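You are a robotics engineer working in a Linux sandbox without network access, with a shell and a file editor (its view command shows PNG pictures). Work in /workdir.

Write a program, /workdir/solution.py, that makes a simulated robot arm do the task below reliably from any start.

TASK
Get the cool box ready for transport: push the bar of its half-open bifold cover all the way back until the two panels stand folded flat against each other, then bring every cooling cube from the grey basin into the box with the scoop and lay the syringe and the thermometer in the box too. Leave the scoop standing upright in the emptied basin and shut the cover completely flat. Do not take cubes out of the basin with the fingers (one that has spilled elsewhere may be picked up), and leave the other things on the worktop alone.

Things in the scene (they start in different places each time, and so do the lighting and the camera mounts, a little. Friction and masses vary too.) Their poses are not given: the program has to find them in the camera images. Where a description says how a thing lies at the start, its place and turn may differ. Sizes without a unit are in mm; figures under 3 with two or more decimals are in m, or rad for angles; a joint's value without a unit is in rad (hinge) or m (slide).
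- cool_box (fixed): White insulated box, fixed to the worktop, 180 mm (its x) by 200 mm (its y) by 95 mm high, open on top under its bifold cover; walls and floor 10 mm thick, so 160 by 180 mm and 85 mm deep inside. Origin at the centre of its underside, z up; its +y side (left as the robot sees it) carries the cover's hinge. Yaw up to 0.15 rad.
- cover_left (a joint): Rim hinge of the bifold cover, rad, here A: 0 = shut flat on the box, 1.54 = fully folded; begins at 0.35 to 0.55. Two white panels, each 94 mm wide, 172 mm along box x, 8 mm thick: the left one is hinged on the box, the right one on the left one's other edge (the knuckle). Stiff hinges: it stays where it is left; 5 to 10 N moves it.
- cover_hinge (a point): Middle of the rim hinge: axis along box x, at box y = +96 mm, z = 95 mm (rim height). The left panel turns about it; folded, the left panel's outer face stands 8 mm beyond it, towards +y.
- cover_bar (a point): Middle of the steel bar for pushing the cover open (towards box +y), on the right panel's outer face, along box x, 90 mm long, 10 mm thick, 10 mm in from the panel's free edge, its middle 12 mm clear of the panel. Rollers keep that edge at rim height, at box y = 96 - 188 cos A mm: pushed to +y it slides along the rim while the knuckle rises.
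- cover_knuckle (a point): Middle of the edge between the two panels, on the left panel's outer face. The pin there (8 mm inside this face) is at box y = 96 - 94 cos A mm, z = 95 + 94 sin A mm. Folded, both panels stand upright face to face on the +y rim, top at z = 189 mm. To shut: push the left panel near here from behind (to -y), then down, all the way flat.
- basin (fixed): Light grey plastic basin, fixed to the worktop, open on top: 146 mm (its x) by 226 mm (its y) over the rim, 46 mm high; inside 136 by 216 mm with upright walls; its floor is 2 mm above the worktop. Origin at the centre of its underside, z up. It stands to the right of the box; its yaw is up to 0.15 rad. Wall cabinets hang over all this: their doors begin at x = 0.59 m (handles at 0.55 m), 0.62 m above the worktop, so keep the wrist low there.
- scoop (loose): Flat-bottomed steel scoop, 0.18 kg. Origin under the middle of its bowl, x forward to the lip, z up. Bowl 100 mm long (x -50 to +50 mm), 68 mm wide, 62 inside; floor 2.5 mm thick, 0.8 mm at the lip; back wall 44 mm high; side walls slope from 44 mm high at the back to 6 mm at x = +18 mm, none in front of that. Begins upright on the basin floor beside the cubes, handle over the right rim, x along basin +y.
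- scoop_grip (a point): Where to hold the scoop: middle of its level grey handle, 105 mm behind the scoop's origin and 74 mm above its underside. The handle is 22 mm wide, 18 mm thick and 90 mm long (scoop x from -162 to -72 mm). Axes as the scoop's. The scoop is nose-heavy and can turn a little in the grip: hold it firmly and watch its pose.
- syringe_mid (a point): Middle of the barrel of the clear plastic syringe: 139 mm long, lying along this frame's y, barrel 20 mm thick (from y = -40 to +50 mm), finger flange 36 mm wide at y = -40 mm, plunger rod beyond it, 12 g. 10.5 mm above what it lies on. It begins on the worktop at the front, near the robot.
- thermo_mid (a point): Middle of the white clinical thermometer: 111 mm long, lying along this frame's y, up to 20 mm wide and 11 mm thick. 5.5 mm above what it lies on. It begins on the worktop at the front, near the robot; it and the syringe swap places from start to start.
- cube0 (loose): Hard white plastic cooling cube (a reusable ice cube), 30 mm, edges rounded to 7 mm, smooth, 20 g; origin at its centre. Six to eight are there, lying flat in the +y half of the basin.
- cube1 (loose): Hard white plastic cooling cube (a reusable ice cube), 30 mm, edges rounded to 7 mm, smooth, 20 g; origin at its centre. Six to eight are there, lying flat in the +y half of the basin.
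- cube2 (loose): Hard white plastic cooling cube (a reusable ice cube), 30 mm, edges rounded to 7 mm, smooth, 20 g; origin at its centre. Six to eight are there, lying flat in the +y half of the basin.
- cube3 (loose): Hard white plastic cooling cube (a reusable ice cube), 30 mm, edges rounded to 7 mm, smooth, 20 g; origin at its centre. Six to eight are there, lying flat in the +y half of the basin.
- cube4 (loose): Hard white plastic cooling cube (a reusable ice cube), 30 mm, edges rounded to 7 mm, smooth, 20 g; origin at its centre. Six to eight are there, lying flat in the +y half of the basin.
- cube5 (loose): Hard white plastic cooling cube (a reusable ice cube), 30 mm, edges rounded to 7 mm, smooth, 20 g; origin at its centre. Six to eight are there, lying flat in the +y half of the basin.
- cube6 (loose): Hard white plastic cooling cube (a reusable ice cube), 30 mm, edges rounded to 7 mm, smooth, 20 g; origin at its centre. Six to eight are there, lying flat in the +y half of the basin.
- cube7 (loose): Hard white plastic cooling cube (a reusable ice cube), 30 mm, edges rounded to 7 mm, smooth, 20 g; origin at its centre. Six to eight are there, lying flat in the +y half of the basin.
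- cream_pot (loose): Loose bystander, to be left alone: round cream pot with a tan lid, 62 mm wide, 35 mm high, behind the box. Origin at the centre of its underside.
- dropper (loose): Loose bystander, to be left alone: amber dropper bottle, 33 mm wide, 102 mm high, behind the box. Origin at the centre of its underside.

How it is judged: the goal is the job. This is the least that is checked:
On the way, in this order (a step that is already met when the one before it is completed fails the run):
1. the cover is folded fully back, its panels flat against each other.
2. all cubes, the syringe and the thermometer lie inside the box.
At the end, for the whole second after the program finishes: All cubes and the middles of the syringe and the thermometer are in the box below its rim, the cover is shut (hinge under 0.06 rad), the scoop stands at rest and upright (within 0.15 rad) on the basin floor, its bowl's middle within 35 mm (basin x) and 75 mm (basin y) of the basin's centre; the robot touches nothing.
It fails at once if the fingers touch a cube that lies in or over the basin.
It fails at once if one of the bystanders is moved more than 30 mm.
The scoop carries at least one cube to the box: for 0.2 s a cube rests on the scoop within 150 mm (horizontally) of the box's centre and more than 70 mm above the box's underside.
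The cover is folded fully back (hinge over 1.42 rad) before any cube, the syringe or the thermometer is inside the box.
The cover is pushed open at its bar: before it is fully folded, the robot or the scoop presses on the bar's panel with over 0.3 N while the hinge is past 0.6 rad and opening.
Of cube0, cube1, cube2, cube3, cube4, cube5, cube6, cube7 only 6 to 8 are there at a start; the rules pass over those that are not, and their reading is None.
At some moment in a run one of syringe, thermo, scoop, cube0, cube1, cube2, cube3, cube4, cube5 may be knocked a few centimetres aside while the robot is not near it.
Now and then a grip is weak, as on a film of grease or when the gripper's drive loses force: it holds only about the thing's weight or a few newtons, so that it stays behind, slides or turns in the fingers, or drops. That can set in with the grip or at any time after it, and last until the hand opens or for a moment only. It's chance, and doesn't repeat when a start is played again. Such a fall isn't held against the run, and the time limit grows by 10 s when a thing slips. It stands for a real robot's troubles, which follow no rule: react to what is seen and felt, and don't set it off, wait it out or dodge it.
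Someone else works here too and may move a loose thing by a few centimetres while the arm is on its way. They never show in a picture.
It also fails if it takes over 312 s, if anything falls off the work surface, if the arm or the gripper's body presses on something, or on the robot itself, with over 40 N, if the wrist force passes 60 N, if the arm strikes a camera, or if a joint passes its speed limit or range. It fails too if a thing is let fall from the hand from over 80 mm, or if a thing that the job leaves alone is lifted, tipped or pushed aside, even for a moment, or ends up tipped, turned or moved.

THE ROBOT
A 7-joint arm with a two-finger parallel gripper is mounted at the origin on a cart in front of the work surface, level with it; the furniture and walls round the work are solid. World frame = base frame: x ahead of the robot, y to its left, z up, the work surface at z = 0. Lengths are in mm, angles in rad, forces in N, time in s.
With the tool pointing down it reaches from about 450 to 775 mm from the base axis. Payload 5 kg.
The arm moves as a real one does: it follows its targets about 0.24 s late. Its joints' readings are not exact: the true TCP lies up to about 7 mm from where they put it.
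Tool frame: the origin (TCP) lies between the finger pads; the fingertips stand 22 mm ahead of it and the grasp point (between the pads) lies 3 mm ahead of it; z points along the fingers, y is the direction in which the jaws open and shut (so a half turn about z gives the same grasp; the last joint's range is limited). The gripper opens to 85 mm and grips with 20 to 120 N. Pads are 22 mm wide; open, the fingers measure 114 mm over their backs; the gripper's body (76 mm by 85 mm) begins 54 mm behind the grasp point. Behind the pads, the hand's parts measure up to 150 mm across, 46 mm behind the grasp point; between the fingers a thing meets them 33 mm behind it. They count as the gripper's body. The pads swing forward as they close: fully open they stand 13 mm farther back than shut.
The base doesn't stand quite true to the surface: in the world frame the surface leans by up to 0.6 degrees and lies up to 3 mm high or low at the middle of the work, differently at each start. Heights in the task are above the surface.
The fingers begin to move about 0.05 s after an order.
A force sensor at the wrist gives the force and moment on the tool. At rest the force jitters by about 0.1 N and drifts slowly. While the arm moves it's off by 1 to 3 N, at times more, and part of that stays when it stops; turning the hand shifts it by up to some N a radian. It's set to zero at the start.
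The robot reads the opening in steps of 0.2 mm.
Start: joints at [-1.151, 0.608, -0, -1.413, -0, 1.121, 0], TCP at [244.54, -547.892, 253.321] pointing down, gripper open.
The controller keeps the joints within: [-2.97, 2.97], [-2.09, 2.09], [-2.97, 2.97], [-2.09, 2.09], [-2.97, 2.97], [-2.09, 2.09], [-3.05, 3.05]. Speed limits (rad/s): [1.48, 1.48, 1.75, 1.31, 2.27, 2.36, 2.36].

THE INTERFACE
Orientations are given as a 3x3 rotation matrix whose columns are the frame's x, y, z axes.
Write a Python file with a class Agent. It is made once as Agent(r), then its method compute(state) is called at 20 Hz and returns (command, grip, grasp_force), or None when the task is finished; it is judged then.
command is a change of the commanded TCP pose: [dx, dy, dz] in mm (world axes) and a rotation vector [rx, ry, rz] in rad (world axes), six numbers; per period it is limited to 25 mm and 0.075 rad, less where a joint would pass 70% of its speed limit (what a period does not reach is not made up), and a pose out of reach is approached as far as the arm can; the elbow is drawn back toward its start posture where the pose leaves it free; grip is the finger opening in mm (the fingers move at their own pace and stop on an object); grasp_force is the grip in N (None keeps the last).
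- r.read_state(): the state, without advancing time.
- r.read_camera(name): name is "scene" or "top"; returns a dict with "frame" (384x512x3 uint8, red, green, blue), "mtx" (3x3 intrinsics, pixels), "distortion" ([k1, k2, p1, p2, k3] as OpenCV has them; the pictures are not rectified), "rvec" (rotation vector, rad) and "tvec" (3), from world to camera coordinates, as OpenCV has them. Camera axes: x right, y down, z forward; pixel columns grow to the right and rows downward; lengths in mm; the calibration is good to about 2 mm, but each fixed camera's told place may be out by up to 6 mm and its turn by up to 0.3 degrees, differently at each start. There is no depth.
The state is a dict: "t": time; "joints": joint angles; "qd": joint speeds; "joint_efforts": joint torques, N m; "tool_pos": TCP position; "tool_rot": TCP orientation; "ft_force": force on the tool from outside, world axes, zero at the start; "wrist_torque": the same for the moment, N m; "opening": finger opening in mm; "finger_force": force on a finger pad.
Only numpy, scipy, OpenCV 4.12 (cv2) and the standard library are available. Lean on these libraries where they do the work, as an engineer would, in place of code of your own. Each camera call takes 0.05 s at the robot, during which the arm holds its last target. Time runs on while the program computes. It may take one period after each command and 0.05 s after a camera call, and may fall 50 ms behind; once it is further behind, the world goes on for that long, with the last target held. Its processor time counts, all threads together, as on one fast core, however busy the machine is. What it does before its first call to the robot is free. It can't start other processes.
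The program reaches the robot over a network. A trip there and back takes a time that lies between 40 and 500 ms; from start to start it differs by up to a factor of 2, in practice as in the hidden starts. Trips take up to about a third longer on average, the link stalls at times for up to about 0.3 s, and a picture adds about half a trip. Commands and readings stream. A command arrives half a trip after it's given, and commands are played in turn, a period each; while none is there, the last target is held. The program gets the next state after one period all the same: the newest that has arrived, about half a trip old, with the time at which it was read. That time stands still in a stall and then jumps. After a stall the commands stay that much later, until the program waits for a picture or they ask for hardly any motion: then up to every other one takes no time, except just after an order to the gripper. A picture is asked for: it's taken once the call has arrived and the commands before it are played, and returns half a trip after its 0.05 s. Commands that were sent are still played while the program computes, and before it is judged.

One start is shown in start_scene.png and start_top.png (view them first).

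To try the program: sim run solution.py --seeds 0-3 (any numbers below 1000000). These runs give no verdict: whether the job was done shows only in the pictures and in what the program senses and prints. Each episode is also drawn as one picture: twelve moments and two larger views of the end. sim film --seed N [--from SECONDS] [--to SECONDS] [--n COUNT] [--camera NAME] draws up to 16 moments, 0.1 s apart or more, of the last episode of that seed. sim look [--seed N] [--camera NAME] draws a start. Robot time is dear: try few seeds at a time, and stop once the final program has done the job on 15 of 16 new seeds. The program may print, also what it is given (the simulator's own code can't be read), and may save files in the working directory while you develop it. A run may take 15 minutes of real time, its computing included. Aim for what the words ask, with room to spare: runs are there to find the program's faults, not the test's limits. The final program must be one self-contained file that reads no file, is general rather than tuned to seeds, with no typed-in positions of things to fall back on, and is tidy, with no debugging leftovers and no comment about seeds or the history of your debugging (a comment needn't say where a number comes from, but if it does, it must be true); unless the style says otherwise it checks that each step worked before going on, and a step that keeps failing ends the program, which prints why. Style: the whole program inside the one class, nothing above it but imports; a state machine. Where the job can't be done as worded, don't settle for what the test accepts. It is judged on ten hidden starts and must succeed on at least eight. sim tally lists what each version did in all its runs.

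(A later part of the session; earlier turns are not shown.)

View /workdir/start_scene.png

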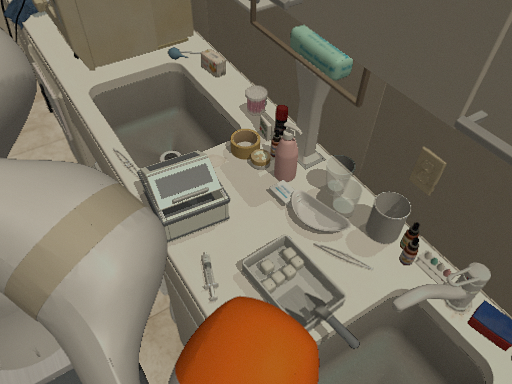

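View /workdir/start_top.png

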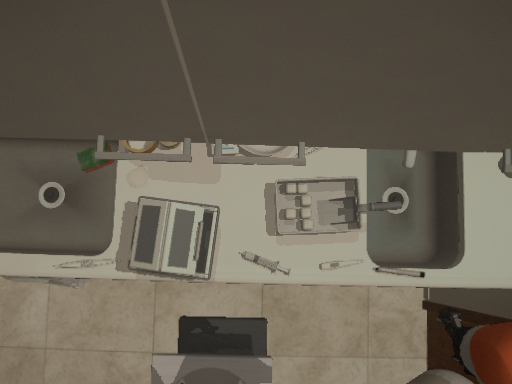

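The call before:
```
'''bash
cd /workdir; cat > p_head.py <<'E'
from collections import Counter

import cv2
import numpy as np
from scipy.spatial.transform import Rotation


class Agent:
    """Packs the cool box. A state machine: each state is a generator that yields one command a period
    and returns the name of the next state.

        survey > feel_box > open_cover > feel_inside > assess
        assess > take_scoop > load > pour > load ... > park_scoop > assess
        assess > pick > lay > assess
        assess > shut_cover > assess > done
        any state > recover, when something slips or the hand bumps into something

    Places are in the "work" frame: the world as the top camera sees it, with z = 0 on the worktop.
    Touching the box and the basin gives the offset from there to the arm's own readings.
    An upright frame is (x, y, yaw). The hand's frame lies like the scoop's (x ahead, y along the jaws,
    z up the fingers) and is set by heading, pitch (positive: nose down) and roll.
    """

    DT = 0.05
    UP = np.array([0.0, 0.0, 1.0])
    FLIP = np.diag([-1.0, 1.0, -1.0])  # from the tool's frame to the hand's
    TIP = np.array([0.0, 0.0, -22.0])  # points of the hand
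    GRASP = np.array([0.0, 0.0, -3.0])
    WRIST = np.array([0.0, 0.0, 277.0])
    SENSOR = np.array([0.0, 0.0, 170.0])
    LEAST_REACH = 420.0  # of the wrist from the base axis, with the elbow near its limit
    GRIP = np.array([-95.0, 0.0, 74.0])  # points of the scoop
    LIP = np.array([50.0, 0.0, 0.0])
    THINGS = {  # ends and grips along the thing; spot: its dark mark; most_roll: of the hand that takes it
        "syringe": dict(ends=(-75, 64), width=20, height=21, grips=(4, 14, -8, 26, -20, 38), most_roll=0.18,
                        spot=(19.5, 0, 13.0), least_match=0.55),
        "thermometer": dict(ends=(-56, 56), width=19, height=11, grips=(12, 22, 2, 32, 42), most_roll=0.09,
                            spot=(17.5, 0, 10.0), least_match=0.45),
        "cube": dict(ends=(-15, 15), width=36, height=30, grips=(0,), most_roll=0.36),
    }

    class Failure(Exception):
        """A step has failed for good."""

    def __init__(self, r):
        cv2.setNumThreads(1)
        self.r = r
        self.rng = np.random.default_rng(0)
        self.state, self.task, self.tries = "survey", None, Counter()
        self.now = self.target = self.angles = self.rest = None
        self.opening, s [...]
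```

```text
[0.89, 0.66, 0.57, 0.47, 0.41] [0.84, 0.55, 0.54, 0.49, 0.46] [0.86, 0.36, 0.35, 0.36, 0.33] 0 syr [408.75 -84.19   1.77] 0.89 [407.79 -85.51   1.79] 0.84 [408.41 -84.8    1.78] 0.86 0.25
[0.63, 0.28, 0.21, 0.21, 0.14] [0.48, 0.49, 0.45, 0.42, 0.45] [0.33, 0.24, 0.29, 0.22, 0.23] 0 the [ 391.17 -266.26    1.55] 0.63 [ 395.6  -205.46    2.25] 0.49 [ 391.35 -268.85    1.55] 0.33 0.28
[0.9, 0.53, 0.46, 0.43, 0.36] [0.43, 0.4, 0.36, 0.46, 0.46] [0.41, 0.38, 0.44, 0.35, 0.35] 1 syr [ 432.1  -202.83    1.85] 0.90 [ 634.1  -188.25    0.37] 0.46 [ 432.07 -202.85    1.85] 0.44 0.21
[0.7, 0.31, 0.32, 0.19, 0.3] [0.67, 0.26, 0.27, 0.22, 0.3] [0.67, 0.11, 0.28, 0.24, 0.11] 1 the [ 464.71 -112.62    1.56] 0.70 [ 463.56 -112.34    1.55] 0.67 [ 464.16 -112.39    1.56] 0.67 0.26
[0.76, 0.52, 0.49, 0.45, 0.46] [0.68, 0.64, 0.64, 0.43, 0.36] [0.71, 0.49, 0.45, 0.38, 0.41] 2 syr [ 446.5  -104.99    1.56] 0.76 [ 448.04 -103.24    1.61] 0.68 [ 447.09 -104.7     1.59] 0.71 0.26
[0.62, 0.17, 0.16, 0.19, 0.16] [0.52, 0.49, 0.52, 0.47, 0.4] [0.26, 0.24, 0.27, 0.24, 0.33] 2 the [ 389.23 -284.67    1.21] 0.62 [ 485.75 -383.41    0.59] 0.52 [ 389.5  -283.96    1.21] 0.33 0.23
[0.91, 0.68, 0.61, 0.45, 0.52] [0.58, 0.47, 0.47, 0.47, 0.5] [0.5, 0.43, 0.35, 0.39, 0.44] 3 syr [ 435.97 -230.17    1.61] 0.91 [ 614.76 -371.55    4.63] 0.58 [ 583.37 -361.55    1.64] 0.50 0.3
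[0.72, 0.32, 0.72, 0.24, 0.18] [0.73, 0.46, 0.48, 0.48, 0.4] [0.71, 0.28, 0.25, 0.26, 0.23] 3 the [429.71 -79.44   1.72] 0.72 [430.92 -77.27   1.71] 0.73 [430.31 -78.67   1.71] 0.71 0.28
[0.84, 0.69, 0.41, 0.43, 0.39] [0.56, 0.51, 0.46, 0.42, 0.43] [0.42, 0.31, 0.33, 0.28, 0.42] 4 syr [ 371.72 -282.67    1.44] 0.84 [ 651.63 -353.57    4.67] 0.56 [ 371.95 -282.77    1.45] 0.42 0.26
[0.62, 0.26, 0.3, 0.23, 0.22] [0.63, 0.34, 0.27, 0.24, 0.25] [0.63, 0.19, 0.14, 0.23, 0.15] 4 the [416.03 -99.62   1.79] 0.62 [415.55 -99.19   1.77] 0.63 [415.77 -99.47   1.78] 0.63 0.32
[0.89, 0.69, 0.51, 0.44, 0.42] [0.65, 0.57, 0.53, 0.41, 0.52] [0.54, 0.44, 0.44, 0.33, 0.36] 5 syr [ 387.46 -230.      1.95] 0.89 [543.22  74.01   5.44] 0.65 [535.65  45.37   0.77] 0.54 0.27
[0.63, 0.32, 0.24, 0.31, 0.33] [0.66, 0.51, 0.53, 0.35, 0.44] [0.63, 0.27, 0.24, 0.19, 0.2] 5 the [ 421.41 -126.48    1.4 ] 0.63 [ 422.61 -126.22    1.4 ] 0.66 [ 422.09 -126.43    1.4 ] 0.63 0.26
[0.81, 0.54, 0.5, 0.34, 0.44] [0.5, 0.47, 0.48, 0.46, 0.43] [0.41, 0.28, 0.3, 0.23, 0.28] 6 syr [ 390.81 -324.05    1.63] 0.81 [ 493.46 -119.48    3.22] 0.50 [ 390.86 -324.22    1.63] 0.41 0.21
[0.59, 0.32, 0.21, 0.2, 0.16] [0.68, 0.3, 0.26, 0.2, 0.27] [0.63, 0.16, 0.13, 0.14, 0.16] 6 the [ 393.29 -168.79    1.12] 0.59 [ 393.21 -167.87    1.12] 0.68 [ 393.21 -168.39    1.12] 0.63 0.24
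[0.85, 0.57, 0.43, 0.51, 0.44] [0.8, 0.59, 0.52, 0.51, 0.47] [0.77, 0.34, 0.28, 0.3, 0.36] 7 syr [423.62 -55.29   2.02] 0.85 [419.25 -58.12   2.01] 0.80 [422.41 -55.56   2.03] 0.77 0.26
[0.66, 0.23, 0.28, 0.34, 0.28] [0.42, 0.34, 0.33, 0.35, 0.23] [0.33, 0.2, 0.27, 0.14, 0.13] 7 the [ 393.89 -258.75    1.88] 0.66 [ 526.02 -390.88    3.38] 0.42 [ 393.91 -258.44    1.87] 0.33 0.27
[0.89, 0.58, 0.46, 0.49, 0.35] [0.78, 0.56, 0.47, 0.46, 0.44] [0.83, 0.38, 0.44, 0.4, 0.38] 8 syr [ 407.97 -128.44    1.76] 0.89 [ 408.13 -127.49    1.77] 0.78 [ 407.79 -128.25    1.76] 0.83 0.2
[0.57, 0.32, 0.24, 0.27, 0.22] [0.28, 0.24, 0.17, 0.21, 0.29] [0.3, 0.24, 0.23, 0.27, 0.15] 8 the [ 395.2  -308.59    1.31] 0.57 [665.85  71.42   4.54] 0.29 [ 395.16 -309.      1.32] 0.30 0.22
[0.88, 0.63, 0.38, 0.45, 0.36] [0.41, 0.34, 0.32, 0.55, 0.48] [0.45, 0.43, 0.39, 0.34, 0.34] 9 syr [ 378.72 -300.19    1.58] 0.88 [ 448.47 -156.97    1.46] 0.55 [ 498.42 -399.28    1.33] 0.45 0.26
[0.65, 0.28, 0.17, 0.32, 0.26] [0.61, 0.37, 0.46, 0.49, 0.42] [0.63, 0.28, 0.25, 0.27, 0.28] 9 the [525.59 -34.16   1.93] 0.65 [524.62 -33.52   1.91] 0.61 [525.11 -34.2    1.92] 0.63 0.31
[0.87, 0.48, 0.42, 0.39, 0.44] [0.42, 0.36, 0.33, 0.43, 0.41] [0.46, 0.32, 0.35, 0.33, 0.3] 10 syr [ 407.94 -206.02    1.74] 0.87 [ 639.36 -210.94    1.46] 0.43 [ 408.01 -205.97    1.76] 0.46 0.27
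[0.61, 0.16, 0.16, 0.23, 0.13] [0.67, 0.41, 0.19, 0.28, 0.25] [0.64, 0.11, 0.14, 0.11, 0.17] 10 the [462.08 -76.66   1.56] 0.61 [461.64 -77.04   1.55] 0.67 [461.89 -76.79   1.55] 0.64 0.26
[0.73, 0.55, 0.41, 0.6, 0.37] [0.5, 0.36, 0.38, 0.5, 0.52] [0.41, 0.29, 0.31, 0.3, 0.26] 11 syr [ 411.12 -246.91    1.72] 0.73 [ 572.56 -361.31    5.4 ] 0.52 [ 565.01 -345.      5.81] 0.41 0.26
[0.57, 0.57, 0.3, 0.37, 0.27] [0.43, 0.47, 0.43, 0.46, 0.53] [0.25, 0.52, 0.29, 0.25, 0.24] 11 the [421.43 -18.47   2.01] 0.57 [420.08 -15.71   1.94] 0.53 [420.64 -17.33   1.97] 0.52 0.25
(array([ 558.89, -272.71,    0.09]), np.float64(0.0), 4.0, 0.0) 0.42 0.4208797598606037 False [[-24.   -12.     0.93]
 [ 16.    22.     0.92]
 [ 16.   -10.     0.91]
 [-24.    22.     0.89]]
stray 0.52558184 [556.   263.29]
[0.85, 0.51, 0.49, 0.61, 0.51] syringe [423.6  -55.39   2.02] 0.8512323498725891
[0.65, 0.52, 0.54, 0.5, 0.47] thermometer [ 393.83 -258.58    1.87] 0.6536688804626465
0.6130971908569336
room 39.15419625606961
placing room 11.036300326311746 -2.7400344848168388
syringe [421.88 -51.78  -0.  ] [2.02 0.   0.  ] 40.0 [ -6. -24.  37.] [2.48 0.   0.  ] True [array([467.23, -47.86])] 1.85
room 31.30183736217066
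placing room 11.366895411458515 -7.000036345599643
thermometer [ 390.23 -247.13   -0.  ] [1.87 0.   0.  ] 39.0 [ -6. -24.  37.] [2.48 0.   0.  ] True [array([467.23, -47.86])] 0.29
basin [ 534.43 -245.74   -0.12    1.22   -0.64] [0.61, 0.61, 0.64, 0.62]
scoop quality 0.4146426022052765
cover score 1.3122234 0.61151475
(array([ 534.43, -245.74,   -0.12]), np.float64(32.5), 4.0, 0.0) 0.54 0.5384233203190215 True []
stray 0.5386776 [ 512.   -461.74]
[0.63, 0.89, 0.58, 0.54, 0.51] syringe [ 407.97 -128.49    1.76] 0.8896112442016602
[0.57, 0.41, 0.48, 0.42, 0.28] thermometer [ 395.16 -308.4     1.31] 0.5685968399047852
0.5738799571990967
room 11.396998824962495
placing room 11.036294388254788 -2.740015266234259
syringe [ 407.23 -124.56   -0.  ] [1.76 0.   0.  ] 40.0 [-12. -24.  37.] [2.65 0.   0.  ] True [array([496.27, -90.72])] 1.99
room 9.265650768010637
placing room 18.726316509113495 -10.0
thermometer [ 398.22 -296.79    2.74] [ 1.31  0.   -0.09] 39.0 [ 6.   -0.   39.74] [ 1.47  0.   -0.09] True [array([496.27, -90.72])] 0.33
basin [ 514.34 -241.58   -0.14    0.83   -0.35] [0.65, 0.65, 0.35, 0.64]
scoop quality 0.5047613382339478
cover score 1.3638291 0.65535796
(array([ 514.34, -241.58,   -0.14]), np.float64(-32.5), 4.0, 0.0) 0.44 0.43175452472076664 True []
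stray 0.5380337 [ 364.   -353.58]
[0.88, 0.63, 0.54, 0.62, 0.62] syringe [ 378.76 -300.2     1.58] 0.8773051500320435
[0.45, 0.5, 0.65, 0.56, 0.37] thermometer [525.57 -34.09   1.93] 0.6541486382484436
0.42679405212402344
room 9.355529317208656
placing room 11.311879660090398 -4.04293890455849
syringe [ 378.73 -296.2     2.79] [ 1.58  0.   -0.09] 40.0 [-12.   -24.    39.79] [ 3.98  0.   -0.09] True [array([489.71, -34.48])] 1.5
room 26.008462199479965
placing room 18.678027055238537 -10.0
thermometer [521.32 -22.87  -0.  ] [1.93 0.   0.  ] 39.0 [-0.  0. 37.] [1.82 0.   0.  ] True [] 0.35
basin [ 560.66 -272.85   -0.03   -1.12   -3.7 ] [0.52, 0.52, 0.25, 0.21]
scoop quality 0.5096647143363953
cover score 1.4593148 0.7050761
(array([ 560.66, -272.85,   -0.03]), np.float64(0.0), 4.0, 0.0) 0.48 0.47088767180973484 True []
stray 0.5215363 [690.   159.15]
[0.87, 0.48, 0.48, 0.46, 0.57] syringe [ 408.   -206.07    1.74] 0.8709168434143066
[0.61, 0.36, 0.4, 0.37, 0.4] thermometer [462.04 -76.42   1.56] 0.6078694462776184
0.5993175506591797
room 23.847405205511535
placing room 11.036292427205126 -2.7400203754223664
syringe [ 407.32 -202.12   -0.  ] [1.74 0.   0.  ] 40.0 [ -6. -24.  37.] [2.45 0.   0.  ] True [array([419.34, -60.69])] 1.81
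room 40.10071751609894
placing room 11.366885404038285 -7.0000182853326365
thermometer [462.2  -64.42  -0.  ] [1.56 0.   0.  ] 39.0 [ -6. -24.  37.] [2.45 0.   0.  ] True [] 0.29
basin [ 535.86 -230.79    0.14    1.81    1.35] [0.63, 0.25, 0.24, 0.23]
scoop quality 0.5501774549484253
cover score 1.6431451 0.83999956
(array([ 535.86, -230.79,    0.14]), np.float64(-32.5), 4.0, 0.0) 0.4 0.40141535830321456 True []
stray 0.541489 [482.   273.21]
[0.73, 0.51, 0.59, 0.54, 0.55] syringe [ 411.09 -247.12    1.72] 0.7254623174667358
[0.61, 0.47, 0.59, 0.54, 0.56] thermometer [642.41 324.07   5.28] 0.6113071441650391
0.45267415046691895
room 9.355529317208664
placing room 11.311887299495254 -4.042924403658899
syringe [ 410.5  -243.16    2.79] [ 1.72  0.   -0.09] 40.0 [-12.   -24.    39.79] [ 3.8   0.   -0.09] True [array([426.66, -21.  ])] 1.14
room 15.792421697893275
placing room 19.666153764265317 -10.0
thermometer [648.85 313.95  -0.  ] [2.14 0.   0.  ] 39.0 [  0. -18.  37.] [2.03 0.   0.  ] True [] 0.26
```

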